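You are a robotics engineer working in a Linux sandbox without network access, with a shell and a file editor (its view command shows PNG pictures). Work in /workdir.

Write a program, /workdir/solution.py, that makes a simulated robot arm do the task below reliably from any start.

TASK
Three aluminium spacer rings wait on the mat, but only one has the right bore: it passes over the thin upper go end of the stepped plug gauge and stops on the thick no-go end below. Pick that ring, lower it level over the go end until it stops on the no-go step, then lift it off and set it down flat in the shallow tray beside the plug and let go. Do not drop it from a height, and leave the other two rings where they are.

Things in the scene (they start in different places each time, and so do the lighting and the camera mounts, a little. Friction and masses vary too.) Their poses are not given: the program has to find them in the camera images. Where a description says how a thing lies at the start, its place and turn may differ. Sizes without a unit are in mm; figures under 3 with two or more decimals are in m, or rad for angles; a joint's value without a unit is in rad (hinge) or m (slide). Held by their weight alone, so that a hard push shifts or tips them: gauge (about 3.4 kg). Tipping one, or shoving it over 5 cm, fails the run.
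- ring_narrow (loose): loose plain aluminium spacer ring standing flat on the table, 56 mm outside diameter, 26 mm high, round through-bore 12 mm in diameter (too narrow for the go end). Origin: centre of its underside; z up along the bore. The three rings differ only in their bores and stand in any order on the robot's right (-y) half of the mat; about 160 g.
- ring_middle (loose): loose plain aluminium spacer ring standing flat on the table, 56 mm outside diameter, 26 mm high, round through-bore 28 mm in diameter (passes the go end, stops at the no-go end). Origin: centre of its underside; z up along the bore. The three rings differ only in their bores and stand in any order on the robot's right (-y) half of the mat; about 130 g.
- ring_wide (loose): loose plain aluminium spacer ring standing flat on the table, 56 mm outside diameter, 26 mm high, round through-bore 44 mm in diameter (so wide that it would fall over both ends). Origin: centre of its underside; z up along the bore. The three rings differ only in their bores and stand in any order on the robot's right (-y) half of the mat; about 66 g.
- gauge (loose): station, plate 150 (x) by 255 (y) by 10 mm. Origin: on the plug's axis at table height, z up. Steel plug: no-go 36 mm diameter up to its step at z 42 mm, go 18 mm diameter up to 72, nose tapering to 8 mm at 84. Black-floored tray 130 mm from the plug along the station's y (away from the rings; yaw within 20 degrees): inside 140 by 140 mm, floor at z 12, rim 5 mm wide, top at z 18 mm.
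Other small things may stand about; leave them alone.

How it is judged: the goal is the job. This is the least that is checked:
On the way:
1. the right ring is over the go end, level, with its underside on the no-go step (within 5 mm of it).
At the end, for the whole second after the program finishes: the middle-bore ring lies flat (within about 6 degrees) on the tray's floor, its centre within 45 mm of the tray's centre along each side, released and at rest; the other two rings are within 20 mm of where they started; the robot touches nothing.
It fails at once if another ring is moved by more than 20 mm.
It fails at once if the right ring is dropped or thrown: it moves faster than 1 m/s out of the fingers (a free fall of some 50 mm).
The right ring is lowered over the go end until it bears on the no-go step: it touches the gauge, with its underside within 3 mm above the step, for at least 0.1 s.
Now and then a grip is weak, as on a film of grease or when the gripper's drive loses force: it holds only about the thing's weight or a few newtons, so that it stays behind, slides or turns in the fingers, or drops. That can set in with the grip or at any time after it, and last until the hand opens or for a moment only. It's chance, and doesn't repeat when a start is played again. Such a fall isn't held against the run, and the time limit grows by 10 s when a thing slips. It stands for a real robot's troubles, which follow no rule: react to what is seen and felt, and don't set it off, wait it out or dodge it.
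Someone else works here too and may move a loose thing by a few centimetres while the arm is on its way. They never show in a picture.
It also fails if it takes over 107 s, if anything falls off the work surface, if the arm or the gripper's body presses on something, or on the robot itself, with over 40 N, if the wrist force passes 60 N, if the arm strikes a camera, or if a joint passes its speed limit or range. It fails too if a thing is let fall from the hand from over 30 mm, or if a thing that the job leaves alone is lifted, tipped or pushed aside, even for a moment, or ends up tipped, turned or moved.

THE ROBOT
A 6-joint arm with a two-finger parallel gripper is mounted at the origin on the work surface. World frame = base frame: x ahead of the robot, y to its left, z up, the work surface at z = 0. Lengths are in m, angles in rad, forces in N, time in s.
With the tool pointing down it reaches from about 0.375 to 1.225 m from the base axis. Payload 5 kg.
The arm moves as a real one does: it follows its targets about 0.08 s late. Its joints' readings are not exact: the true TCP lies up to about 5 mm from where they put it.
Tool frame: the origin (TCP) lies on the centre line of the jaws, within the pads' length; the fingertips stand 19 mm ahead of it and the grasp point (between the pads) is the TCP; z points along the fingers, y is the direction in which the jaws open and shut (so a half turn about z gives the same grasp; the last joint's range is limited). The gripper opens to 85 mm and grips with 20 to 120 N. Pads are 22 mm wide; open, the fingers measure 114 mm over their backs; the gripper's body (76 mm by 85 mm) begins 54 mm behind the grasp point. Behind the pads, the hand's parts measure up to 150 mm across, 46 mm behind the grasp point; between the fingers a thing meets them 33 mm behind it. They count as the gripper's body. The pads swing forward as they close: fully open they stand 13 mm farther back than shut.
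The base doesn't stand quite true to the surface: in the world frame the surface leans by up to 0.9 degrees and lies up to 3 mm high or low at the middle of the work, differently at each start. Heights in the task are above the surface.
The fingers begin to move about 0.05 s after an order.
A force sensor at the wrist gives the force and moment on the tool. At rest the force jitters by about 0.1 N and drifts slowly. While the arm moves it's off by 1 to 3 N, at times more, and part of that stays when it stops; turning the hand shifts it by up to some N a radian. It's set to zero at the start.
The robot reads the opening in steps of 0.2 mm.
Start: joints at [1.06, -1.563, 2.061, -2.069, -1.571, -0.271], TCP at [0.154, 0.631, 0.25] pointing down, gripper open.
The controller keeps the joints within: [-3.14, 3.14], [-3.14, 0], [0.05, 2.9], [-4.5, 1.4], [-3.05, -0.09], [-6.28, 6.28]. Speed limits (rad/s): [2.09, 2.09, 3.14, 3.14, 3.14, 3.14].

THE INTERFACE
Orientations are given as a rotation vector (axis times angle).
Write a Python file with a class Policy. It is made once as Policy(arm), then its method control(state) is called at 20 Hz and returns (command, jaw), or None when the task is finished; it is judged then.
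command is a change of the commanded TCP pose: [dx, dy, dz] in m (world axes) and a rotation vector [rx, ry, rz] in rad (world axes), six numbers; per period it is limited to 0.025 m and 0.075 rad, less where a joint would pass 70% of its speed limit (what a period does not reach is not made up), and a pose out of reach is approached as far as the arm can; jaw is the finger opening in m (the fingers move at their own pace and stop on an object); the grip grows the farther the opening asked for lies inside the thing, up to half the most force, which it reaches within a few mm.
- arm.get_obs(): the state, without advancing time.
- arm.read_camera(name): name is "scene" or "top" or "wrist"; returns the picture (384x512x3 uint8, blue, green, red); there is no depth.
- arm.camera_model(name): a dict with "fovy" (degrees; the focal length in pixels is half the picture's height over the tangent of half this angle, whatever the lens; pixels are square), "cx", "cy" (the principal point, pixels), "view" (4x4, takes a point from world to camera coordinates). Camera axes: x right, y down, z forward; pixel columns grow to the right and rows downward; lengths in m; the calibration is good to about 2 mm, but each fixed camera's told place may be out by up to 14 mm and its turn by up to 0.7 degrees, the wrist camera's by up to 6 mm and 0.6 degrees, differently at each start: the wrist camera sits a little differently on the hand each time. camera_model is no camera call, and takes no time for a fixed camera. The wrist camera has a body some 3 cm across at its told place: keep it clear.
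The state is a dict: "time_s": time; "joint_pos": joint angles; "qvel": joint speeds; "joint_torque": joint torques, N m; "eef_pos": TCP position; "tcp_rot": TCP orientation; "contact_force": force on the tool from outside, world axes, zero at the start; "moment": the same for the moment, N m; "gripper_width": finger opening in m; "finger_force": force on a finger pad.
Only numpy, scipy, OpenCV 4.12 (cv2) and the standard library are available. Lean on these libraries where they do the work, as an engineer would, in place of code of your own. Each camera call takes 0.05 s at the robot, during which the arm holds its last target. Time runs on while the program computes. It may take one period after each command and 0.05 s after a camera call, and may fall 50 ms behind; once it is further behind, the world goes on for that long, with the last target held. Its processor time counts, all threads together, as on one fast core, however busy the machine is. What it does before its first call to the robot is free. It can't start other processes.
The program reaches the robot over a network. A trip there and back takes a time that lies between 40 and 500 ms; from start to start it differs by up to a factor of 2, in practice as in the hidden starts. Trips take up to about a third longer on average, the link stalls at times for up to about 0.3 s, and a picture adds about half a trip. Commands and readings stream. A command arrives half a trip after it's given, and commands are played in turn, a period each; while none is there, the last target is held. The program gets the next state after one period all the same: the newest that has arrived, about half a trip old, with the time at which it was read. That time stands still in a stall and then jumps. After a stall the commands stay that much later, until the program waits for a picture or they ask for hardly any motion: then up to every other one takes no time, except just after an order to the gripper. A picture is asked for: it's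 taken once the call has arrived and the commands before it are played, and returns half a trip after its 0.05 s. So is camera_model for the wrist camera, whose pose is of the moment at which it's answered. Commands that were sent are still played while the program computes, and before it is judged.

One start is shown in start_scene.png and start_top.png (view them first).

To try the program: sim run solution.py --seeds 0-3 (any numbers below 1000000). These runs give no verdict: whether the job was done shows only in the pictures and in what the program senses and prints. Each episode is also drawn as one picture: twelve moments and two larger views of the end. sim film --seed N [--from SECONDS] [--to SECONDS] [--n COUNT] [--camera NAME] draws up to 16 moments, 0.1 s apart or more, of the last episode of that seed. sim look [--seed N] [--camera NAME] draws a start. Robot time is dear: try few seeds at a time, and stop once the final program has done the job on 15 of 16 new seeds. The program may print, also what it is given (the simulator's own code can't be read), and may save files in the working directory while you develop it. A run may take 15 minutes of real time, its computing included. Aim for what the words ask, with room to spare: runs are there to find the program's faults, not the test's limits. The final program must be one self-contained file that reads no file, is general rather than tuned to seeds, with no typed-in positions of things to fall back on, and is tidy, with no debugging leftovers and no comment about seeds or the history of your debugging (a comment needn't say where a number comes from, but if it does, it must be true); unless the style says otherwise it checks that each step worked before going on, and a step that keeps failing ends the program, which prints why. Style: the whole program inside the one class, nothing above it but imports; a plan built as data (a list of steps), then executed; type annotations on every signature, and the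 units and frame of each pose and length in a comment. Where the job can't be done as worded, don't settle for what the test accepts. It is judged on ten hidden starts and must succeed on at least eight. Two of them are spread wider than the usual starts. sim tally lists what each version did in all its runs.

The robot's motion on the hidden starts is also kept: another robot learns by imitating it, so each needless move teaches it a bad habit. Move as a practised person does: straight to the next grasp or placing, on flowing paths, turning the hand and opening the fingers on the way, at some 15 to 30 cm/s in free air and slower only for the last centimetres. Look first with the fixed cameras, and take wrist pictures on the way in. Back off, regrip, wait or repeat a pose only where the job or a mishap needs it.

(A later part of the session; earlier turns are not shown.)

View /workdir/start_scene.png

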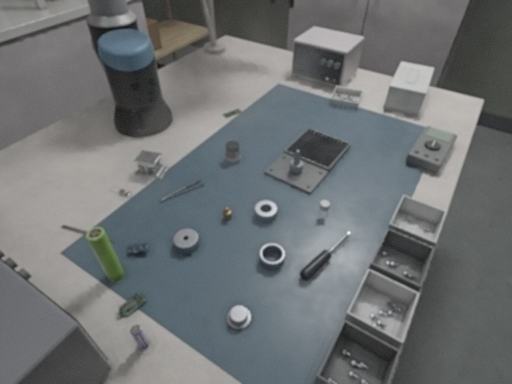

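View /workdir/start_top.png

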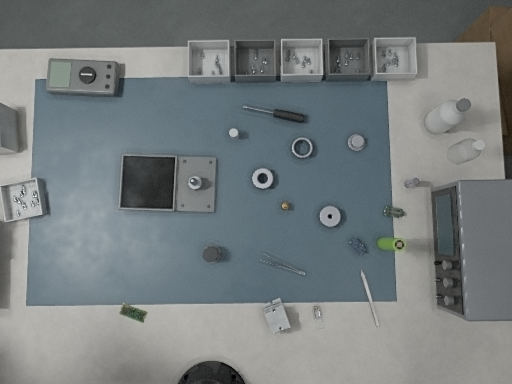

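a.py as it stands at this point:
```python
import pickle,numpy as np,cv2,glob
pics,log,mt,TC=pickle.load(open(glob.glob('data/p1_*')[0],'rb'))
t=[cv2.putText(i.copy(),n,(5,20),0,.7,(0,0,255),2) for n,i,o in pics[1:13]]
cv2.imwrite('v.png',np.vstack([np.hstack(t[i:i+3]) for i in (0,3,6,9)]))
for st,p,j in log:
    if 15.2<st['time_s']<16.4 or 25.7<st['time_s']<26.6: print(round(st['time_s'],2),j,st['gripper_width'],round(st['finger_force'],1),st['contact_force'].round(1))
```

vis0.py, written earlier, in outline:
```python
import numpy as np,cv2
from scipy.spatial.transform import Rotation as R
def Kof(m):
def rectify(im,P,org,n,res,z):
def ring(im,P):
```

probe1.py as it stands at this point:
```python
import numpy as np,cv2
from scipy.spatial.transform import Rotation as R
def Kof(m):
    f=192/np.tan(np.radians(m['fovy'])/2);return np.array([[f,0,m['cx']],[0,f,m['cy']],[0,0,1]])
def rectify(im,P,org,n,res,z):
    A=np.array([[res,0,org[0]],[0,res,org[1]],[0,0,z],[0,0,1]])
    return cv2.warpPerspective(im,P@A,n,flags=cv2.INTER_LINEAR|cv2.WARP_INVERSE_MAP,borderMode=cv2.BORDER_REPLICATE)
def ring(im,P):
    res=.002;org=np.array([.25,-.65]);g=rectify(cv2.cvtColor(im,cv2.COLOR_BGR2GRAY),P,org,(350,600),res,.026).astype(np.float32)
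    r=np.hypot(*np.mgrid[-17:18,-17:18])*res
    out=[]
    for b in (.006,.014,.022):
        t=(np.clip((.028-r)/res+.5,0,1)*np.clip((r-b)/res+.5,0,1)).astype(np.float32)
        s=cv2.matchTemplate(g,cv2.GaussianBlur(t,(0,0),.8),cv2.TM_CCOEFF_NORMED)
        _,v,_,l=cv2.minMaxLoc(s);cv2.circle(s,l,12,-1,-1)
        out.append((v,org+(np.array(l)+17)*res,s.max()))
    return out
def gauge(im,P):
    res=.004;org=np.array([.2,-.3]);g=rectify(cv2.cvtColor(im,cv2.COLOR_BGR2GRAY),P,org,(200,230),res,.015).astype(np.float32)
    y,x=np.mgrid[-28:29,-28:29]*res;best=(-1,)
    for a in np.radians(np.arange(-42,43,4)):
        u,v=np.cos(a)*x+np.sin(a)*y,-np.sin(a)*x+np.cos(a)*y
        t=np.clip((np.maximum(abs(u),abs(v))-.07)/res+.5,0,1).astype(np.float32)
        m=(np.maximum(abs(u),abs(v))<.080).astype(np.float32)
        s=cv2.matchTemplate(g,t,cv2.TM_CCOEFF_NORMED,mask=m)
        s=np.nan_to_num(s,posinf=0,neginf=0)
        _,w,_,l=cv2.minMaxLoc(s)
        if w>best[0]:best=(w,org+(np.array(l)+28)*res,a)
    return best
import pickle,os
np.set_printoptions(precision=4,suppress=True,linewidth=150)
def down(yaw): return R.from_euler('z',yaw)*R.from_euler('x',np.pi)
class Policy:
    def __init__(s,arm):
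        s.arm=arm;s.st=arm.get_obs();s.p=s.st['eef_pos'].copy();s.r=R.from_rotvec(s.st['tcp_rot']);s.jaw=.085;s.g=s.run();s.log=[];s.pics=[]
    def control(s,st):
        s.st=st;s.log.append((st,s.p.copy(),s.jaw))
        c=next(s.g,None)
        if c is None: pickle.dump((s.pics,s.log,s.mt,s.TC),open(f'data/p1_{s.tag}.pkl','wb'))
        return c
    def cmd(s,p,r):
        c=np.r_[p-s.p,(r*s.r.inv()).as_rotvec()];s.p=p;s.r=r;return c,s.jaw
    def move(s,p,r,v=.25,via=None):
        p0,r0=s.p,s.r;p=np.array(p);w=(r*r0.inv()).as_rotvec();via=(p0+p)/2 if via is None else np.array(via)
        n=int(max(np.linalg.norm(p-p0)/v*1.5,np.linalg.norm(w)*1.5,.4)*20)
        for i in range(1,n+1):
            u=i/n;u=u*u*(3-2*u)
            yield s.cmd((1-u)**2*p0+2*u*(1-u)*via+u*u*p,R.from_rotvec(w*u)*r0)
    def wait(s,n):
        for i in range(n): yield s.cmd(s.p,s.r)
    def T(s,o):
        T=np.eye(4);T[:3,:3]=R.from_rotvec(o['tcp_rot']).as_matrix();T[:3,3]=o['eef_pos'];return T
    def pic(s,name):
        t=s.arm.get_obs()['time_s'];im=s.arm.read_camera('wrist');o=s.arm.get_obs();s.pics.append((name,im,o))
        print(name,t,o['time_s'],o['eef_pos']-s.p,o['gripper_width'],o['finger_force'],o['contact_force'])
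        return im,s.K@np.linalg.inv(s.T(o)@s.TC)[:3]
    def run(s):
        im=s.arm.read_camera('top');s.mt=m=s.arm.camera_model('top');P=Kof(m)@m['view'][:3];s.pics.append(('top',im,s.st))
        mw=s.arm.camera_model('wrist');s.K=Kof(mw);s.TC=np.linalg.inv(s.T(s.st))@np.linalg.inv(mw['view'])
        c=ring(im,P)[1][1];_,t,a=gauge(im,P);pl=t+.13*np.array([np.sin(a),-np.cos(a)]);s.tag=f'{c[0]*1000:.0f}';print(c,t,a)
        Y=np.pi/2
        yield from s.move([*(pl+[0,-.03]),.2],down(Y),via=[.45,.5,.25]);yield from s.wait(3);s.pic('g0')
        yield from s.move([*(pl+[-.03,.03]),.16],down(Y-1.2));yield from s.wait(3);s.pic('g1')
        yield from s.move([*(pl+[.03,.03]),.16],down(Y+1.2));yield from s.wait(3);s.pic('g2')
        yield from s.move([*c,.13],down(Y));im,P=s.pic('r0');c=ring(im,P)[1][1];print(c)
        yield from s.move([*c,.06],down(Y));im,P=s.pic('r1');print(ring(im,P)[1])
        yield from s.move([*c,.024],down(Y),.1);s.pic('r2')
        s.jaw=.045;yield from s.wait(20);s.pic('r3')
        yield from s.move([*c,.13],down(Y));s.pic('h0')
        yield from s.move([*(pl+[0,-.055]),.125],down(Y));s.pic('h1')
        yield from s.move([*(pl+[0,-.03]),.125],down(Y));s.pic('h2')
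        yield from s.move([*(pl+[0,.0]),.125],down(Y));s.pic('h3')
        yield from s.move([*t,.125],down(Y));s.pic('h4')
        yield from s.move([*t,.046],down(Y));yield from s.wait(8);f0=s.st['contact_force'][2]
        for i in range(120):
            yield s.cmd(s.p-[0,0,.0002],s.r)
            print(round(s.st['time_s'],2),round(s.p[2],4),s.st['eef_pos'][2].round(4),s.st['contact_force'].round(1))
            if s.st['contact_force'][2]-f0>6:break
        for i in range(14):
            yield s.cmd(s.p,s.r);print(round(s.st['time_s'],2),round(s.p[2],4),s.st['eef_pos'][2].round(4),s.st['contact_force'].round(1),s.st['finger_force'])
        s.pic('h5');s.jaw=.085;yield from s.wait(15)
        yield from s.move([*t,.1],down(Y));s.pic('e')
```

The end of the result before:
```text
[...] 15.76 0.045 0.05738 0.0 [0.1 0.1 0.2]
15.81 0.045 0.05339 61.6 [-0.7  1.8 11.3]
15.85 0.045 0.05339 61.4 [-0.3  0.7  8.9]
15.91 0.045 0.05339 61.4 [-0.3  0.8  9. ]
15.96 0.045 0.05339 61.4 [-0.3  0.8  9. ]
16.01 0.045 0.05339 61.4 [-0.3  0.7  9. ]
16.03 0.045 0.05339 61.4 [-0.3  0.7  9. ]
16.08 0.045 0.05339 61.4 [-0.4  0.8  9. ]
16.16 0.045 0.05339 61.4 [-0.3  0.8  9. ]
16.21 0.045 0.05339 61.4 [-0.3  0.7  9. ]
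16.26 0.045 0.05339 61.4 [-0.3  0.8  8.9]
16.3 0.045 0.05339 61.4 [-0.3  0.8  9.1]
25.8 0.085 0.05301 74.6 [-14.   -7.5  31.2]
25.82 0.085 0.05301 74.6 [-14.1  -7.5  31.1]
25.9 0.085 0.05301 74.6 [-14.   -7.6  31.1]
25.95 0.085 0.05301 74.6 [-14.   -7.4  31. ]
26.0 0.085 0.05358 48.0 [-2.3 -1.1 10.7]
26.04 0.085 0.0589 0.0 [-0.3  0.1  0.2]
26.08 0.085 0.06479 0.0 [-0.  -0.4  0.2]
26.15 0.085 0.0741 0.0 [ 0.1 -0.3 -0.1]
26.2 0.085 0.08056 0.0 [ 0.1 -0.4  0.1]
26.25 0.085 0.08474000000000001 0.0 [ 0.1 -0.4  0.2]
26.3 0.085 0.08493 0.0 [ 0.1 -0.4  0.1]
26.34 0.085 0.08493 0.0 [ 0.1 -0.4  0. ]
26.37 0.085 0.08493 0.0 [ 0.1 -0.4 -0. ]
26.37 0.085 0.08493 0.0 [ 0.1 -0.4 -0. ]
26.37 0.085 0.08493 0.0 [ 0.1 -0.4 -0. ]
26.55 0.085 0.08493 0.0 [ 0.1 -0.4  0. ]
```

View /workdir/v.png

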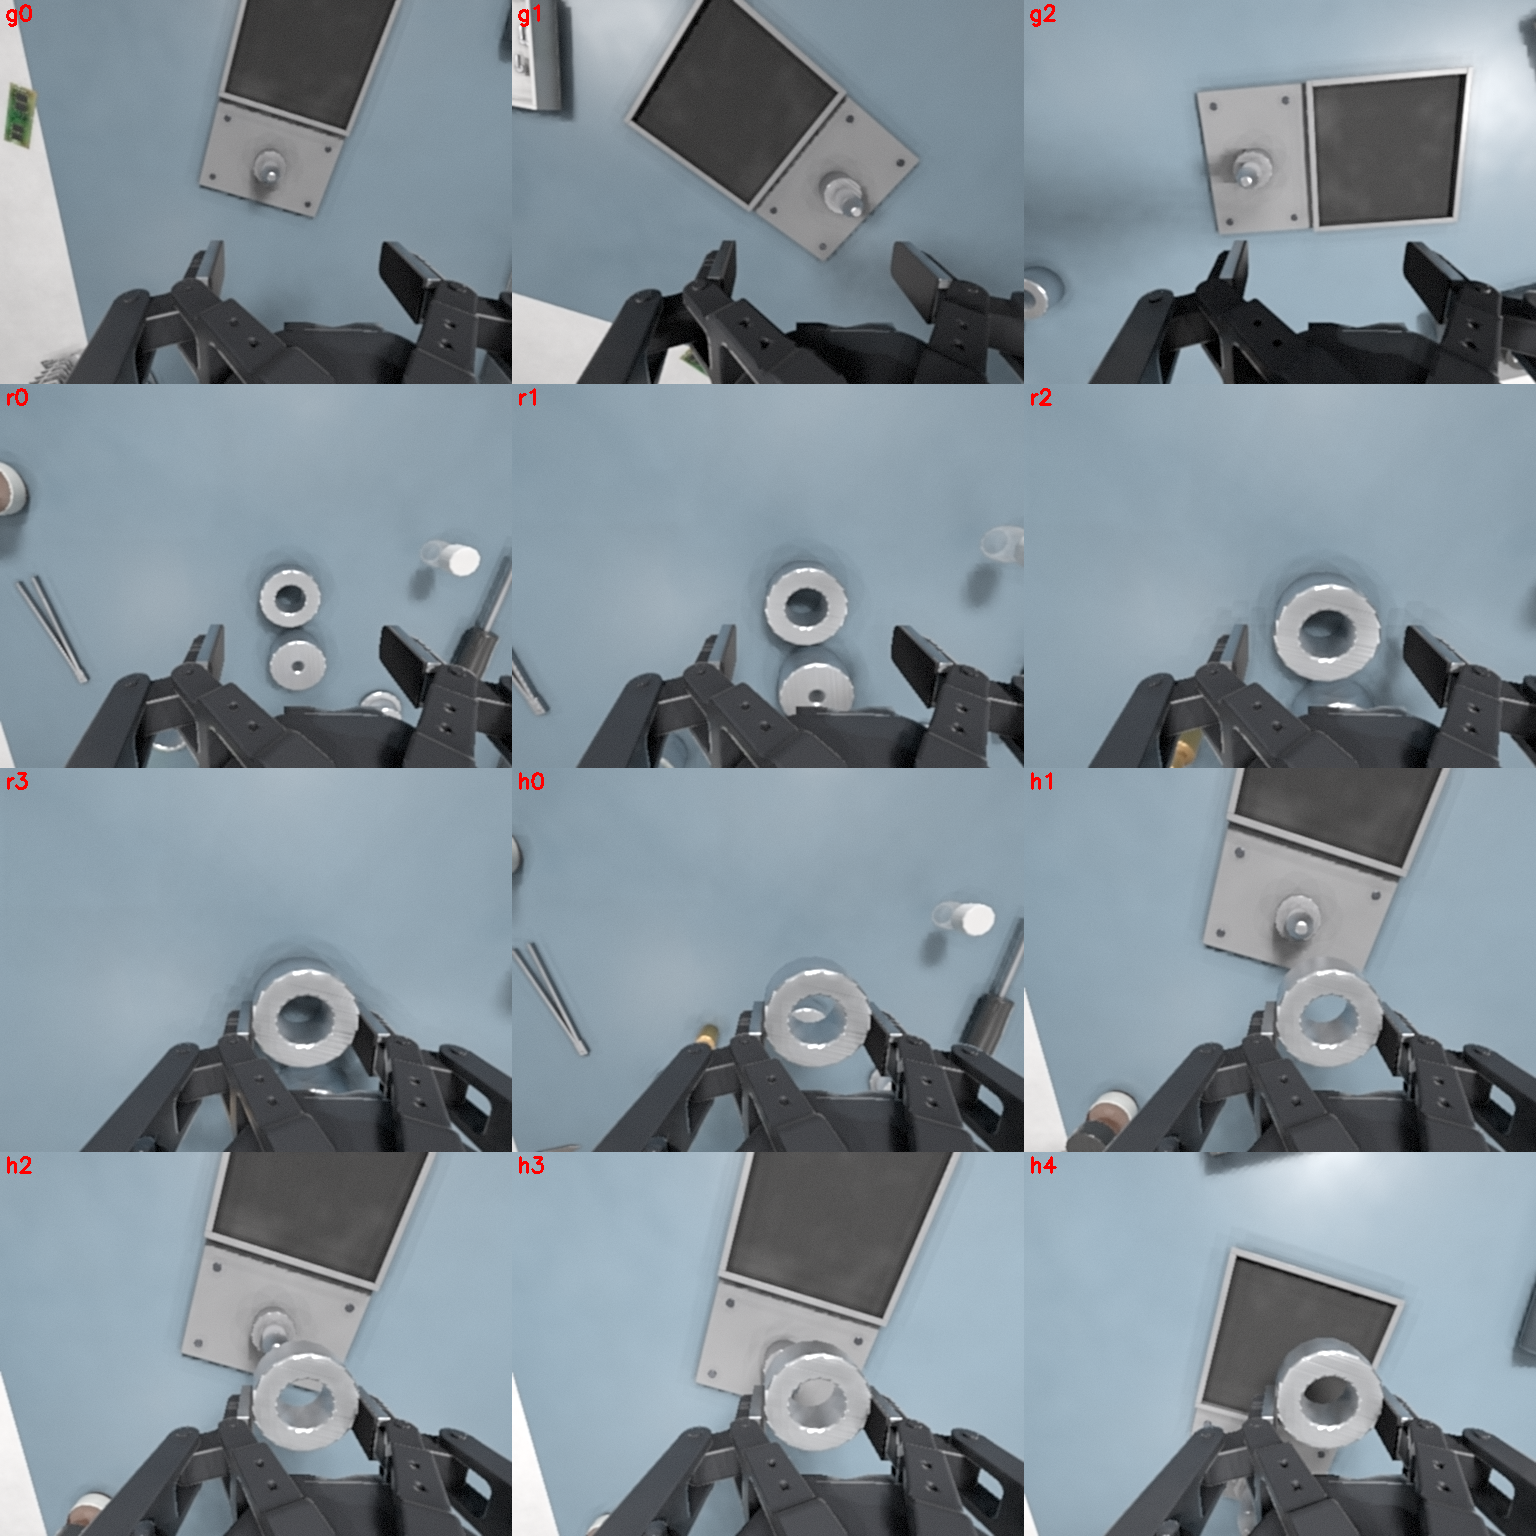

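```bash
cd /workdir; cat > a.py <<'E'
import pickle,numpy as np,cv2,glob
pics,log,mt,TC=pickle.load(open(glob.glob('data/p1_*')[0],'rb'))
D={n:i for n,i,o in pics}
z=lambda i,f:cv2.resize(i,None,fx=f,fy=f,interpolation=cv2.INTER_CUBIC)
cv2.imwrite('v.png',np.hstack([z(D['h1'][0:310,160:440],3.5)[:1080],np.vstack([z(D['r1'][170:278,230:360],5),z(D['r0'][170:278,230:360],5)])]))
for st,p,j in log:
    if 21.3<st['time_s']<22.6: print(round(st['time_s'],2),st['eef_pos'].round(3),st['gripper_width'],round(st['finger_force'],1),st['contact_force'].round(1))
E
python3 a.py
```

View /workdir/v.png

```text
21.48 [0.524 0.164 0.125] 0.05339 62.7 [ 0.1 -0.  -1.3]
21.53 [0.524 0.164 0.125] 0.05339 62.7 [ 0.2 -0.1 -1.3]
21.58 [0.524 0.164 0.125] 0.05339 62.7 [ 0.1 -0.1 -1.3]
21.63 [0.524 0.164 0.125] 0.05301 67.8 [-0.1 -2.1 -2.5]
21.68 [0.524 0.165 0.125] 0.05301 70.9 [-0.5 -0.7 -0.9]
21.73 [0.524 0.166 0.125] 0.05301 70.9 [-0.7 -1.6 -0.5]
21.78 [0.525 0.169 0.125] 0.05301 70.9 [-0.6 -2.3 -1.6]
21.83 [0.527 0.175 0.125] 0.05301 70.9 [ 0.5 -3.  -1.4]
21.88 [0.53  0.183 0.125] 0.05301 70.9 [ 0.5 -3.2  0.1]
21.93 [0.532 0.191 0.125] 0.05301 70.9 [ 0.5 -1.  -0.4]
21.98 [0.536 0.203 0.125] 0.05301 70.9 [ 0.6 -2.2 -1.2]
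22.03 [0.54  0.214 0.125] 0.05301 70.9 [ 0.6 -1.6 -0.2]
22.08 [0.544 0.226 0.125] 0.05301 70.9 [ 0.9 -1.2 -0.4]
22.12 [0.546 0.234 0.125] 0.05301 70.9 [-0.2 -0.8 -0. ]
22.18 [0.551 0.247 0.125] 0.05301 70.9 [0.4 0.  0.2]
22.57 [0.564 0.288 0.125] 0.05301 70.9 [-0.1 -0.4 -1.3]
```

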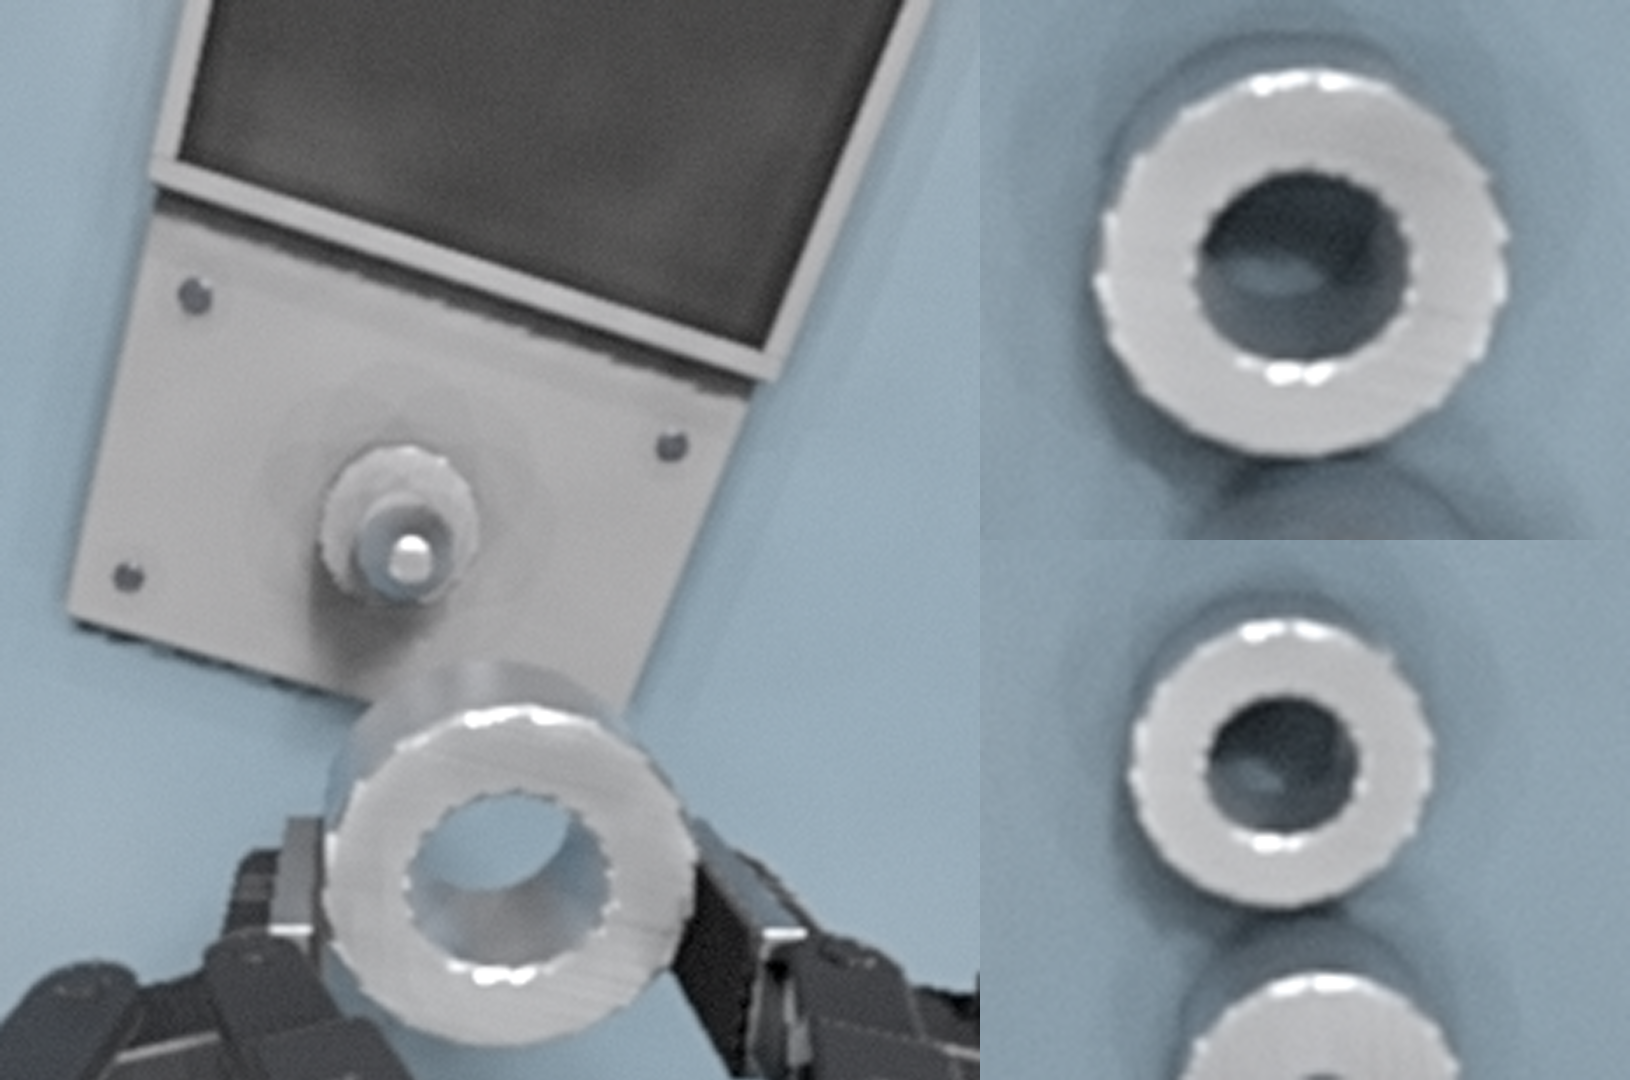

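```bash
cd /workdir; cat > vis1.py <<'E'
import numpy as np,cv2,pickle,glob
from scipy.spatial.transform import Rotation as R
from vis0 import *
np.set_printoptions(precision=2,suppress=True,linewidth=160)
def pose(p,r=None):
    T=np.eye(4);T[:3,3]=p
    if r is not None:T[:3,:3]=R.from_rotvec(r).as_matrix()
    return T
def proj(P,X):
    h=X@P[:,:3].T+P[:,3];return h[...,:2]/h[...,2:]
def line(a,b,bright,n):
    a,b=np.array(a)/1e3,np.array(b)/1e3
    X=np.linspace(a,b,n);return np.hstack([X,np.tile((b-a)/np.linalg.norm(b-a),(n,1)),np.tile(bright,(n,1))])
def circ(r,sg,n):
    a=np.arange(n)*2*np.pi/n;c,s,o=np.cos(a),np.sin(a),0*a
    return np.c_[r*c,r*s,o,-s,c,o,sg*c,sg*s,o]
def outline(P,M):
    u=proj(P,M[:,:3]);t=proj(P,M[:,:3]+1e-4*M[:,3:6])-u;b=proj(P,M[:,:3]+1e-4*M[:,6:9])-u
    n=np.c_[-t[:,1],t[:,0]];n/=np.linalg.norm(n,axis=1)[:,None];n*=np.sign((n*b).sum(1))[:,None]
    return u,n
def fit(g,P,M,T,sig,reach=(6,4,2.5,2.5),bsig=1.):
    T0=T;x=np.zeros(7);sig=np.r_[sig,bsig]
    for w in reach:
        u,n=outline(P@T0@pose(x[:3],x[3:6]),M)
        s=np.arange(-w,w+.01,.25);q=(u[:,None]+s[None,:,None]*n[:,None]).astype(np.float32)
        samp=lambda q:cv2.remap(g,q[...,0],q[...,1],cv2.INTER_CUBIC,borderMode=cv2.BORDER_REPLICATE)
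        d=samp((q+.5*n[:,None]).astype(np.float32))-samp((q-.5*n[:,None]).astype(np.float32))
        k=d.argmax(1);m=d.max(1);ok=(k>0)&(k<len(s)-1)&(m>3)&(u>3).all(1)&(u<[508,380]).all(1)
        e=u+s[k][:,None]*n
        def res(x):return ((proj(P@T0@pose(x[:3],x[3:6]),M[:,:3])-e)*n).sum(1)-x[6]
        for it in range(4):
            r=res(x);J=np.array([(res(x+1e-5*v)-r)/1e-5 for v in np.eye(7)]).T
            c=max(.5,w/4);W=ok/(1+(r/c)**2)/.5**2
            x=x-np.linalg.solve(J.T@(W[:,None]*J)+np.diag(sig**-2.),J.T@(W*r)+x/sig**2)
    r=res(x);good=ok&(abs(r)<1)
    return T0@pose(x[:3],x[3:6]),good,r,x,e
def grey(im):return cv2.GaussianBlur(im[...,2].astype(np.float32)*.6+im[...,1]*np.float32(.4),(0,0),.7)
RING=np.vstack([circ(.028,-1,60),circ(.014,1,40)])
def gmodel(y0=-50):
    L=[]
    for s in(-1,1):
        L+=[line((s*70,65,18),(s*70,195,18),(s,0,0),20),line((s*75,60,18),(s*75,200,18),(-s,0,0),20),
            line((-65,130+s*70,18),(65,130+s*70,18),(0,s,0),20),line((-70,130+s*75,18),(70,130+s*75,18),(0,-s,0),20),
            line((s*75,-45,10),(s*75,45,10),(-s,0,0),20)]
    L+=[line((-70,y0,10),(70,y0,10),(0,1,0),20)]
    return np.vstack(L)
GAUGE=gmodel()
def Tof(o):return pose(o['eef_pos'],o['tcp_rot'])
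E
cat > a.py <<'E'
from vis1 import *
pics,log,mt,TC=pickle.load(open(glob.glob('data/p1_*')[0],'rb'))
K=Kof(pickle.load(open('data/start0.pkl','rb'))['wrist'][1])
out=[];G={}
for n,im,o in pics:
    if n not in('g0','g1','g2','h1','h2','h3','h4','e'):continue
    P=K@np.linalg.inv(Tof(o)@TC)[:3]
    best=None
    for dx in(-.01,0,.01):
      for dy in (-.02,-.01,0,.01):
        f=fit(grey(im),P,GAUGE,pose([.524+dx,.164+dy,.003],[0,0,-.314]),[.02,.02,.01,.02,.02,.1],(10,6,4,2.5,2.5))
        if best is None or f[1].sum()>best[1].sum():best=f
    T,good,r,x,e=best;G[n]=(T,o)
    print(n,T[:3,3]*1e3,np.degrees(R.from_matrix(T[:3,:3]).as_rotvec()),good.sum(),r[good].std().round(2),x[6].round(2),np.array([np.median(a[b]) if b.any() else 9 for a,b in zip(r.reshape(-1,20),good.reshape(-1,20))]))
    if n in('g0','g1','g2','h1'):
        out.append(rectify(im,P@T,(-.085,-.06),(680,520),.00025,.010))
        pr=rectify(im,P@T,(-.02,-.02),(160,160),.00025,.084);out[-1][:160,:160]=cv2.drawMarker(pr,(80,80),(0,0,255),0,10)
cv2.imwrite('v.png',np.vstack([np.hstack(out[:2]),np.hstack(out[2:])]))
pickle.dump(G,open('data/G.pkl','wb'))
for n,im,o in pics:
    if n[0] not in 'rh':continue
    P=K@np.linalg.inv(Tof(o)@TC)[:3]
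    p=[.576,-.164,.026] if n in('r0','r1','r2') else o['eef_pos']+[0,.002,.002]
    for ts in (.003,.2):
        T,good,r,x,e=fit(grey(im),P,RING,pose(p),[.02,.02,.02,ts,ts,1e-4],(10,6,4,2.5,2.5))
        print(n,T[:3,3]*1e3,(T[:3,3]-o['eef_pos'])*1e3,np.degrees(x[3:5]),good.sum(),r[good].std().round(2),x[6].round(2))
E
python3 a.py
```

View /workdir/v.png

```text
g0 [513.64 150.81   1.65] [  1.06  -0.17 -16.64] 160 0.3 0.18 [-0.16  0.07  0.31  0.09 -0.46  0.04  0.09  9.    9.   -0.22  0.26]
g1 [507.78 152.42   2.78] [  0.61  -0.79 -16.76] 204 0.39 0.16 [ 0.03  0.14  0.37  0.31 -0.48  0.14  0.02 -0.29 -0.29 -0.22  0.12]
g2 [516.48 155.21   2.33] [  1.02  -0.36 -16.61] 219 0.34 0.1 [-0.1  -0.1   0.64  0.18 -0.3   0.16  0.13 -0.11 -0.09 -0.36  0.23]
h1 [513.47 153.52   1.58] [  2.     0.83 -16.45] 117 0.31 0.34 [-0.48  0.18  0.14  0.18 -0.18 -0.08  0.15  9.    9.   -0.32  0.17]
h2 [513.5  154.04   1.98] [  1.45  -0.06 -16.51] 130 0.37 0.29 [-0.42  0.21  0.43  0.23 -0.49 -0.02  0.06  9.    9.   -0.32  0.21]
h3 [513.42 153.79   2.07] [  1.22  -0.84 -16.46] 136 0.34 0.36 [-0.32  0.08  0.16  0.15 -0.28 -0.07  0.11  9.    9.   -0.73  0.2 ]
h4 [512.97 156.06   3.44] [  0.89  -0.46 -16.74] 125 0.26 0.31 [-0.03 -0.08 -0.11 -0.13  9.    0.2   0.06  0.07  0.2  -0.27  0.69]
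e [511.7  152.24  10.86] [  0.44  -1.12 -16.84] 157 0.29 0.36 [-0.03 -0.06 -0.16  0.06 -0.47  0.08 -0.05  0.08  0.2   9.   -0.01]
r0 [ 576.06 -165.45   23.37] [   6.05  -19.42 -106.62] [-0.05  0.01] 99 0.33 0.03
r0 [ 576.18 -165.51   23.03] [   6.17  -19.48 -106.96] [-0.97  0.91] 99 0.34 0.03
r1 [ 576.6  -164.94   16.93] [  0.9   -1.07 -42.8 ] [-0.06  0.03] 93 0.42 -0.36
r1 [ 576.71 -165.13   16.37] [  1.01  -1.26 -43.37] [-1.56  1.02] 93 0.4 -0.37
r2 [ 575.83 -162.61   23.08] [-0.07  1.34 -0.81] [-0.11  0.01] 77 0.39 -0.56
r2 [ 575.95 -162.99   22.22] [ 0.05  0.95 -1.67] [-1.39  0.26] 82 0.43 -0.6
r3 [ 577.24 -162.81   25.83] [0.74 1.48 1.34] [-0.17 -0.05] 80 0.45 -0.71
r3 [ 577.37 -163.46   24.36] [ 0.87  0.83 -0.13] [-1.71 -0.7 ] 82 0.42 -0.52
h0 [ 576.89 -161.82  132.17] [0.66 2.29 1.98] [-0.08  0.01] 77 0.52 -1.12
h0 [ 577.   -162.06  131.63] [0.77 2.04 1.44] [-1.15  0.16] 78 0.5 -1.17
h1 [524.33 111.45 126.63] [0.61 2.04 1.72] [-0.09 -0.05] 77 0.5 -1.08
h1 [524.51 110.9  125.46] [0.8  1.49 0.55] [-1.71  0.02] 74 0.44 -1.16
h2 [524.33 136.39 126.58] [0.61 2.   1.67] [-0.1  -0.05] 70 0.46 -1.09
h2 [524.54 135.89 125.51] [0.82 1.5  0.6 ] [-1.82 -0.05] 72 0.48 -1.21
h3 [524.54 166.22 126.17] [0.81 1.82 1.26] [-0.08  0.01] 68 0.48 -0.9
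h3 [524.63 166.06 125.75] [0.9  1.66 0.84] [-1.61  0.68] 72 0.47 -1.13
h4 [564.84 291.1  125.75] [0.93 3.14 0.85] [-0.05  0.08] 75 0.47 -0.73
h4 [565.06 290.74 124.97] [1.15 2.77 0.07] [-0.84  0.94] 76 0.49 -0.73
h5 [565.29 290.83  42.94] [0.76 2.85 1.19] [-0.09 -0.04] 81 0.5 -0.52
h5 [565.41 290.48  42.18] [0.88 2.49 0.43] [-1.33 -0.44] 84 0.48 -0.56
```

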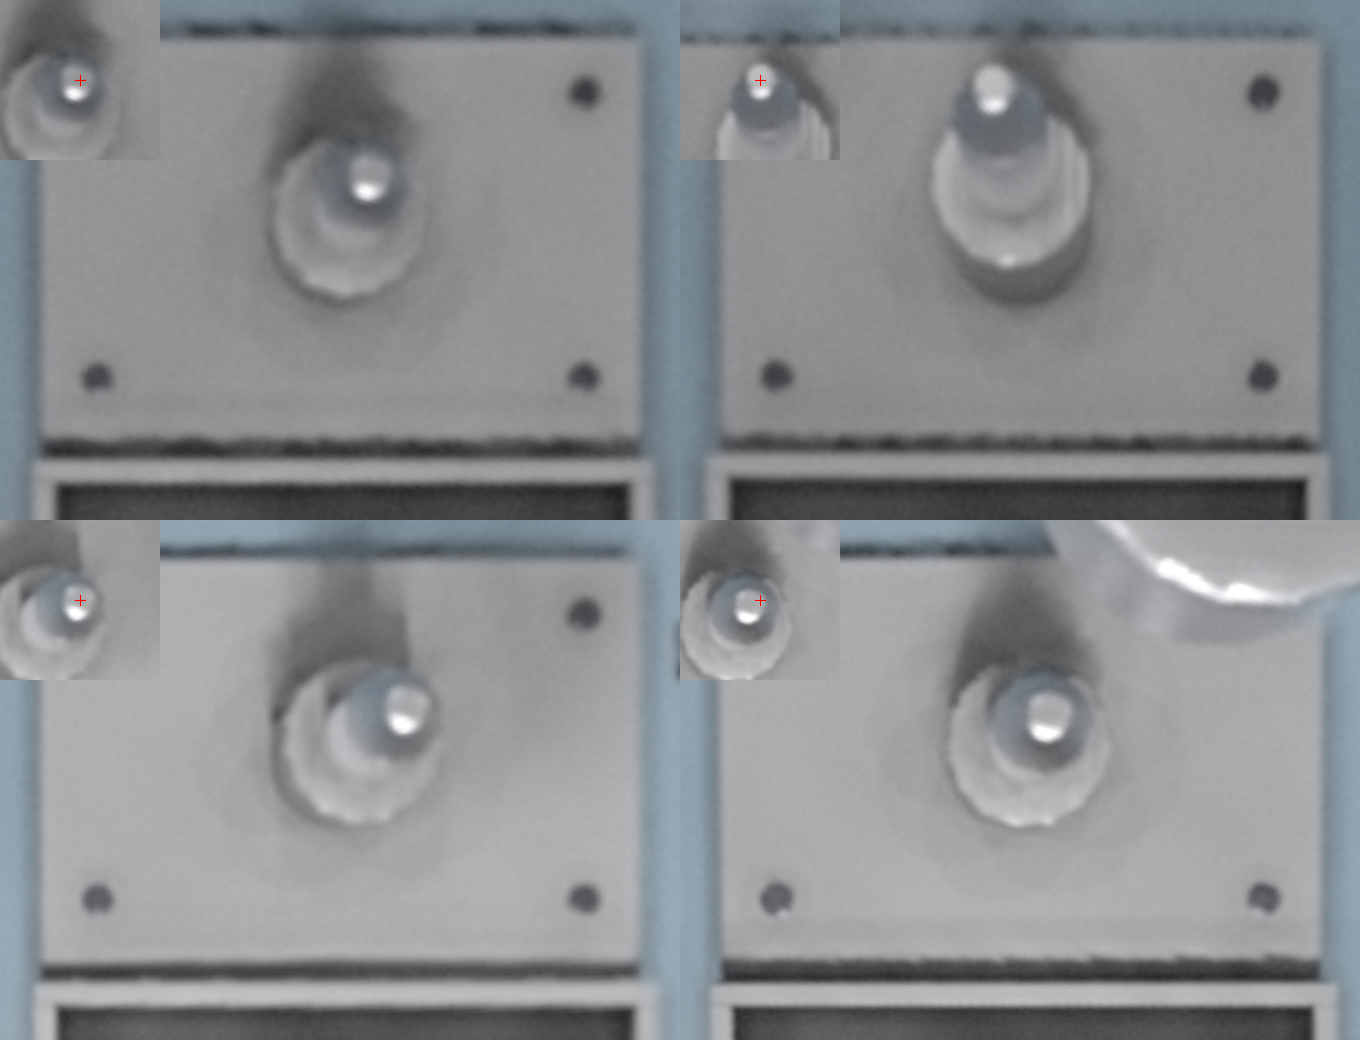

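```bash
cd /workdir; cat > a.py <<'E'
from vis1 import *
pics,log,mt,TC=pickle.load(open(glob.glob('data/p1_*')[0],'rb'))
d0=pickle.load(open('data/start0.pkl','rb'));K=Kof(d0['wrist'][1])
P=K@np.linalg.inv(TC)[:3]
ims=[cv2.imread(f'pics/look_{i}.png') for i in range(18,30)]+[d0['wrist'][0]]+[p[1] for p in pics if p[0] in('g0','g1','g2','r0','r1','e')]
def pads(h=42.6,zt=6,w=11):
    L=[]
    for s in(-1,1):
        L+=[line((-w+3,s*h,zt),(w-3,s*h,zt),(0,0,1),12),line((-w,s*h,zt-4),(-w,s*h,zt-26),(-1,0,0),12),line((w,s*(h+1.5),zt),(w,s*(h+5),zt),(0,0,1),12)]
    return np.vstack(L)
M=pads();out=[];X=[];RR=[]
for im in ims:
    g=cv2.GaussianBlur(im[...,0].astype(np.float32),(0,0),.7)
    best=None
    for dx in(-.007,-.002):
      for dy in (-.004,0,.004):
        f=fit(g,P,M,pose([dx,dy,-.005]),[.01,.01,.01,1e-5,1e-5,1e-5],(8,6,4,2.5,2.5),1e-3)
        if best is None or f[1].sum()>best[1].sum():best=f
    T,good,r,x,e=best;X.append(T[:3,3]*1e3);RR.append(np.median(r.reshape(-1,12),1))
    print(X[-1],good.sum(),RR[-1])
    v=cv2.resize(im[220:320,190:440],None,fx=3,fy=3,interpolation=cv2.INTER_CUBIC)
    for u in proj(P@T,M[:,:3]):cv2.circle(v,tuple(((u-[190,220]+.5)*3).astype(int).tolist()),1,(0,0,255),-1)
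    out.append(v)
print(np.mean(X[:14],0),np.std(X[:14],0),np.median(RR,0))
cv2.imwrite('v.png',np.vstack([np.hstack(out[i:i+2]) for i in (0,10,13,16)]))
# hand-eye from the gauge seen at three yaws
G=pickle.load(open('data/G.pkl','rb'));A=[];b=[]
for n in('g0','g1','g2'):
    T,o=G[n];Rm=Tof(o)[:3,:3];A.append(np.c_[np.eye(2),Rm[:2,:2]]);b.append(T[:2,3])
print(np.linalg.lstsq(np.vstack(A),np.hstack(b))[0]*1e3)
E
python3 a.py
```

View /workdir/v.png

```text
[  0.63   1.34 -10.25] 24 [ 0.06  0.84 -0.11 -0.52  0.15  2.52]
[-1.24  0.77  0.49] 28 [-0.05 -0.22  0.69  0.04  0.25  0.07]
[-1.19  0.98 -6.27] 53 [-0.31  0.49  0.54  0.03  2.69 -0.46]
[-1.08 -2.45 -4.02] 56 [-0.48  0.78  0.21 -0.02  2.51 -0.04]
[-2.17 -2.73 -3.74] 49 [-0.28  1.24  0.17 -0.25  1.82  0.67]
[ 0.72  1.92 -3.05] 58 [ 0.01  0.02  2.48 -0.01  0.01  0.1 ]
[-2.62 -3.96 -2.87] 55 [-0.21  0.79  0.46 -2.32  0.03 -0.29]
[-5.58  1.   -0.73] 49 [-0.17  0.85 -0.13 -0.1   2.45  1.  ]
[ 0.81 -1.07 -5.67] 52 [-0.31  0.71 -0.16 -0.    2.53  0.47]
[ 0.01  2.51 -4.8 ] 50 [-0.06  0.4   2.43 -0.22  0.89  1.06]
[-3.98  0.78 -2.58] 55 [-0.28  0.72  0.    0.06  2.54  0.  ]
[-0.49 -5.93 -5.35] 49 [-0.16  0.97 -0.27 -0.02  2.5   0.23]
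[-3.02 -4.85 -3.  ] 47 [-0.24  0.59  1.21  0.04  2.72 -0.29]
[-4.65  0.78 -2.62] 42 [-0.25  0.96 -0.12 -2.36  0.    1.13]
[-5.65  0.32 -0.76] 56 [-0.27  0.87 -0.08 -0.21  1.59  0.92]
[-5.22  0.33 -1.36] 42 [-0.28  0.84 -0.04 -0.27  1.57  1.46]
[-5.35  0.45 -1.12] 51 [-0.26  0.6  -0.03 -0.49  1.32  0.97]
[-5.45  0.41 -1.01] 51 [-0.25  0.62 -0.01 -0.21  1.66  1.12]
[-3.42 -0.12 -6.28] 28 [ 0.85 -0.16  0.29 -2.23 -0.    0.04]
[-1.7  -0.78 -3.89] [1.98 2.62 2.5 ] [-0.25  0.72  0.   -0.21  1.59  0.47]
[511.71 155.5   -4.68   1.61]
```

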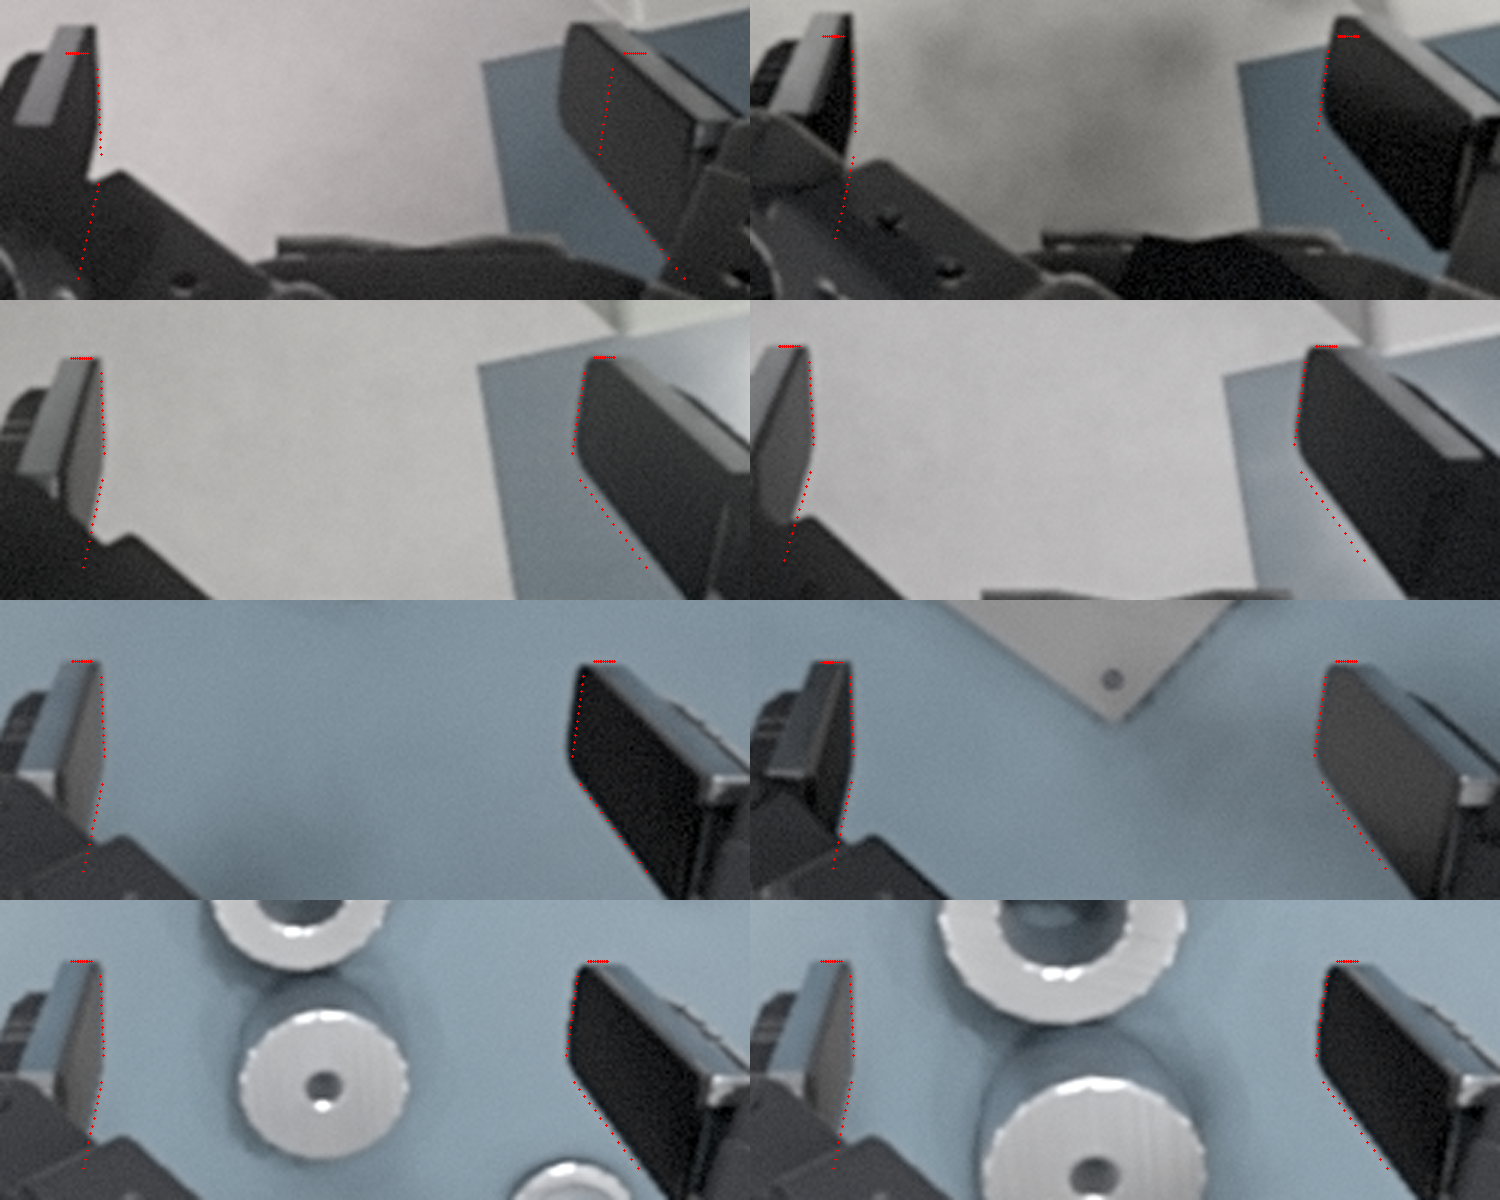

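```bash
cd /workdir; python3 - <<'E'
s=open('probe1.py').read()
i=s.index("        yield from s.move([*(pl+[0,-.03]),.2]")
s=s[:i]+'''        yield from s.move([*c,.1],down(Y),.3,via=[.5,.4,.3]);yield from s.wait(3);im,P=s.pic('r0');c=ring(im,P)[1][1];print(c)
        yield from s.move([*c,.022],down(Y),.15);yield from s.wait(3);s.pic('r2')
        for j in (.056,.055,.054,.053,.052,.051,.050,.054):
            s.jaw=j;yield from s.wait(14 if j==.056 else 9);print(j,s.st['gripper_width'],s.st['finger_force'],s.st['contact_force'].round(1))
        yield from s.move([*c,.026],down(Y));yield from s.wait(6);s.pic('h0')
        for i in range(40):
            yield s.cmd(s.p-[0,0,.00025],s.r)
            print(round(s.st['time_s'],2),round(s.p[2],4),s.st['eef_pos'][2].round(4),s.st['contact_force'].round(1),round(s.st['finger_force'],1))
            if s.st['contact_force'][2]>28:break
        for i in range(8):
            yield s.cmd(s.p,s.r);print(round(s.st['time_s'],2),round(s.p[2],4),s.st['eef_pos'][2].round(4),s.st['contact_force'].round(1),s.st['finger_force'])
        s.pic('h1')
'''
open('probe2.py','w').write(s.replace('p1_','p2_'))
E
sim run probe2.py --seeds 3
```

```text
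seed 3: ran (16.13 s, 0.07 s of it while the program computed)
  peaks (forces smoothed over 0.04 s; joint_speed as a share of its limit): {'wrist_N': 55.65, 'joint_speed': 0.26}; upsets: ['ring_middle was moved 25 mm at 4.4 s']
  printed:
    [ 0.694 -0.178] [0.568 0.14 ] 0.03490658503988659
    r0 5.6833 6.125 [ 0. -0. -0.] 0.08493 0.0 [-0.1245 -0.006  -0.4641]
    [ 0.68  -0.146]
    r2 7.1583 7.5417 [-0.  0. -0.] 0.08493 0.0 [-0.2132 -0.1828 -0.342 ]
    0.056 0.056240000000000005 17.86349160829559 [-0.9  0.1  3.6]
    0.055 0.055670000000000004 36.09517090022564 [-1.8  0.5  6.7]
    0.054 0.0551 56.16239821538329 [-2.4  0.9  9.8]
    0.053 0.05491 60.9154870826751 [-2.6  0.9 10.6]
    0.052 0.05491 60.92535068280995 [-2.6  0.9 10.6]
    0.051 0.05491 60.92795689590275 [-2.6  1.  10.7]
    0.05 0.05491 60.93070926144719 [-2.6  1.  10.6]
    0.054 0.05491 60.93216053210199 [-2.6  0.9 10.6]
    h0 12.1083 12.5333 [-0.0001  0.0001 -0.0001] 0.05491 59.80236637406051 [-0.0921 -0.0124 -2.0571]
    12.59 0.0258 0.0259 [-0.1 -0.  -2.1] 59.8
    12.64 0.0255 0.0259 [ 0.  -0.1 -2.1] 59.8
    12.68 0.0252 0.0259 [-0.1 -0.1 -2.1] 59.8
    12.73 0.025 0.0259 [-0.1 -0.1 -2.1] 59.8
    12.79 0.0247 0.0259 [-0.  -0.1 -2. ] 59.8
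    12.84 0.0245 0.0259 [-0.1  0.  -1.9] 59.8
    12.88 0.0242 0.0257 [ 0.1 -0.  -2.1] 59.8
    12.94 0.024 0.0255 [ 0.3  0.1 -2. ] 59.8
    12.98 0.0237 0.0253 [ 0.1  0.  -2.2] 59.8
    12.99 0.0235 0.0253 [ 0.   0.  -2.2] 59.8
    13.08 0.0232 0.0249 [-0.1 -0.1 -2.1] 59.8
    13.13 0.023 0.0246 [-0.1 -0.1 -1.8] 59.8
    13.18 0.0227 0.0244 [-0.1  0.  -2.1] 59.8
    13.23 0.0225 0.0241 [-0.2 -0.2 -2. ] 59.8
    13.28 0.0222 0.0239 [-0.2 -0.4 -1.9] 59.8
    13.32 0.022 0.0237 [-0.3 -0.3 -1.8] 59.8
    13.37 0.0217 0.0234 [-0.  -0.2 -1.8] 59.8
    13.44 0.0215 0.0231 [ 0.  0. -2.] 59.8
    13.47 0.0212 0.0229 [ 0.1 -0.1 -2. ] 59.8
    13.54 0.021 0.0227 [-1.6  0.4  3.7] 60.3
    13.58 0.0207 0.0226 [-2.1  0.9  6.8] 60.6
    13.63 0.0205 0.0226 [-2.8  1.3 11.2] 61.0
    13.68 0.0202 0.0225 [-3.6  1.5 14.5] 61.2
    13.72 0.02 0.0225 [-4.4  1.7 17.8] 61.5
    13.75 0.0197 0.0225 [-5.   1.8 20.7] 61.7
    13.82 0.0195 0.0224 [-5.9  2.3 25.8] 62.2
    13.87 0.0192 0.0223 [-6.9  2.7 29.5] 62.5
    13.94 0.0192 0.0223 [-8.1  3.4 35.4] 62.98531478270888
    13.98 0.0192 0.0222 [-8.9  3.8 38.6] 63.262013057246804
    14.02 0.0192 0.0222 [-9.3  4.  41.3] 63.48418517969549
    14.08 0.0192 0.0221 [-10.6   4.5  46.4] 63.92955780029297
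    14.14 0.0192 0.0221 [-11.6   4.8  50.9] 64.32070104405284
    14.19 0.0192 0.0221 [-11.9   5.1  54.1] 64.60398199036717
    14.24 0.0192 0.0221 [-11.8   5.1  54. ] 64.58617103286088
    14.27 0.0192 0.0221 [-11.9   5.2  54. ] 64.57181358709931
    h1 14.2667 14.7083 [ 0.0021 -0.001   0.0028] 0.05491 64.52338336966932 [-11.6632   5.0468  53.4343]
seed 3 drawn, picture: /workdir/pics/film_4_3.png
1 run
```

```bash
cd /workdir; sed -i 's/for j in (.056,.055,.054,.053,.052,.051,.050,.054):/for j in (.058,.057,.0565,.056):/; s/14 if j==.056/14 if j==.058/; s/\[0,0,.00025\]/[0,0,.0002]/; s/range(40)/range(45)/; s/>28:break/>30:break/' probe2.py; sim run probe2.py --seeds 4
```

```text
seed 4: stopped at 11.53 s: the force at the wrist passed 60 N (11.53 s, 0.06 s of it while the program computed)
  peaks (forces smoothed over 0.04 s; joint_speed as a share of its limit): {'wrist_N': 61.4, 'joint_speed': 0.29}
  printed:
    [ 0.478 -0.036] [0.564 0.196] -0.3141592653589793
    r0 4.5083 5.0 [ 0. -0. -0.] 0.08493 0.0 [0.3006 0.061  0.1036]
    [ 0.486 -0.038]
    r2 5.9083 6.3583 [-0.  0. -0.] 0.08493 0.0 [ 0.1941 -0.1066 -0.0337]
    0.058 0.05795 0.0 [ 0.4 -0.1  0. ]
    0.057 0.057 0.0 [ 0.2 -0.2 -0. ]
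    0.0565 0.056620000000000004 2.184584111091681 [0.  0.2 1.6]
    0.056 0.056240000000000005 9.25862917676568 [-0.3  0.3  3.9]
    h0 9.1083 9.4917 [-0.0001  0.     -0.    ] 0.056240000000000005 9.306547762826085 [ 0.2101  0.0505 -0.927 ]
    9.56 0.0258 0.0259 [ 0.1  0.  -0.9] 9.3
    9.61 0.0256 0.026 [ 0.2 -0.  -1. ] 9.3
    9.64 0.0254 0.026 [ 0.1 -0.  -0.9] 9.3
    9.69 0.0252 0.0259 [ 0.3 -0.  -0.9] 9.3
    9.76 0.025 0.026 [ 0.2 -0.  -1. ] 9.3
    9.79 0.0248 0.026 [ 0.2 -0.1 -0.9] 9.3
    9.83 0.0246 0.0259 [ 0.2 -0.  -0.9] 9.3
    9.86 0.0244 0.0259 [ 0.2 -0.1 -0.8] 9.3
    9.96 0.0242 0.0255 [ 0.1 -0.2 -0.9] 9.3
    10.01 0.024 0.0253 [ 0.2 -0.1 -0.9] 9.3
    10.04 0.0238 0.0252 [-0.2 -0.1 -1.2] 9.3
    10.09 0.0236 0.025 [ 0.  -0.  -1.1] 9.3
    10.14 0.0234 0.0248 [ 0.3  0.1 -1. ] 9.3
    10.2 0.0232 0.0246 [ 0.2  0.3 -0.9] 9.3
    10.26 0.023 0.0243 [ 0.1  0.1 -1. ] 9.3
    10.3 0.0228 0.0242 [ 0.   0.1 -1.1] 9.3
    10.33 0.0226 0.024 [-0.1 -0.1 -1.1] 9.3
    10.4 0.0224 0.0238 [-0.   0.2 -1.1] 9.3
    10.45 0.0222 0.0236 [-0. -0. -1.] 9.3
    10.5 0.022 0.0234 [-0.2 -0.2 -1. ] 9.3
    10.55 0.0218 0.0232 [-0.1  0.  -0.8] 9.3
    10.6 0.0216 0.023 [ 0.1 -0.1 -1. ] 9.3
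    10.63 0.0214 0.0228 [-0.2 -0.1 -1.1] 9.3
    10.68 0.0212 0.0226 [-0.1 -0.  -0.8] 9.3
    10.74 0.021 0.0224 [-0.  -0.2 -1.1] 9.3
    10.79 0.0208 0.0222 [-0.1 -0.1 -0.1] 9.4
    10.85 0.0206 0.0221 [-1.2  0.7  7.3] 9.8
    10.9 0.0204 0.022 [-2.   1.  11.5] 10.1
    10.95 0.0202 0.022 [-2.1  1.4 15.7] 10.3
    11.0 0.02 0.0219 [-2.7  1.8 19.8] 10.6
    11.06 0.0198 0.0218 [-2.9  1.9 20.1] 10.6
    11.1 0.0196 0.0217 [-3.2  1.6 20.9] 10.6
    11.15 0.0194 0.0215 [-2.5  1.2 19.8] 10.4
    11.19 0.0192 0.0213 [-2.6  1.  19.9] 10.4
    11.26 0.019 0.0211 [-2.5  1.  20.3] 10.3
    11.31 0.0188 0.0209 [-2.3  0.6 19.5] 10.2
    11.36 0.0186 0.0207 [-5.3  2.3 28.7] 14.7
    11.41 0.0184 0.0206 [-9.4  4.4 39.5] 20.5
seed 4 drawn, picture: /workdir/pics/film_5_4.png
1 run
```

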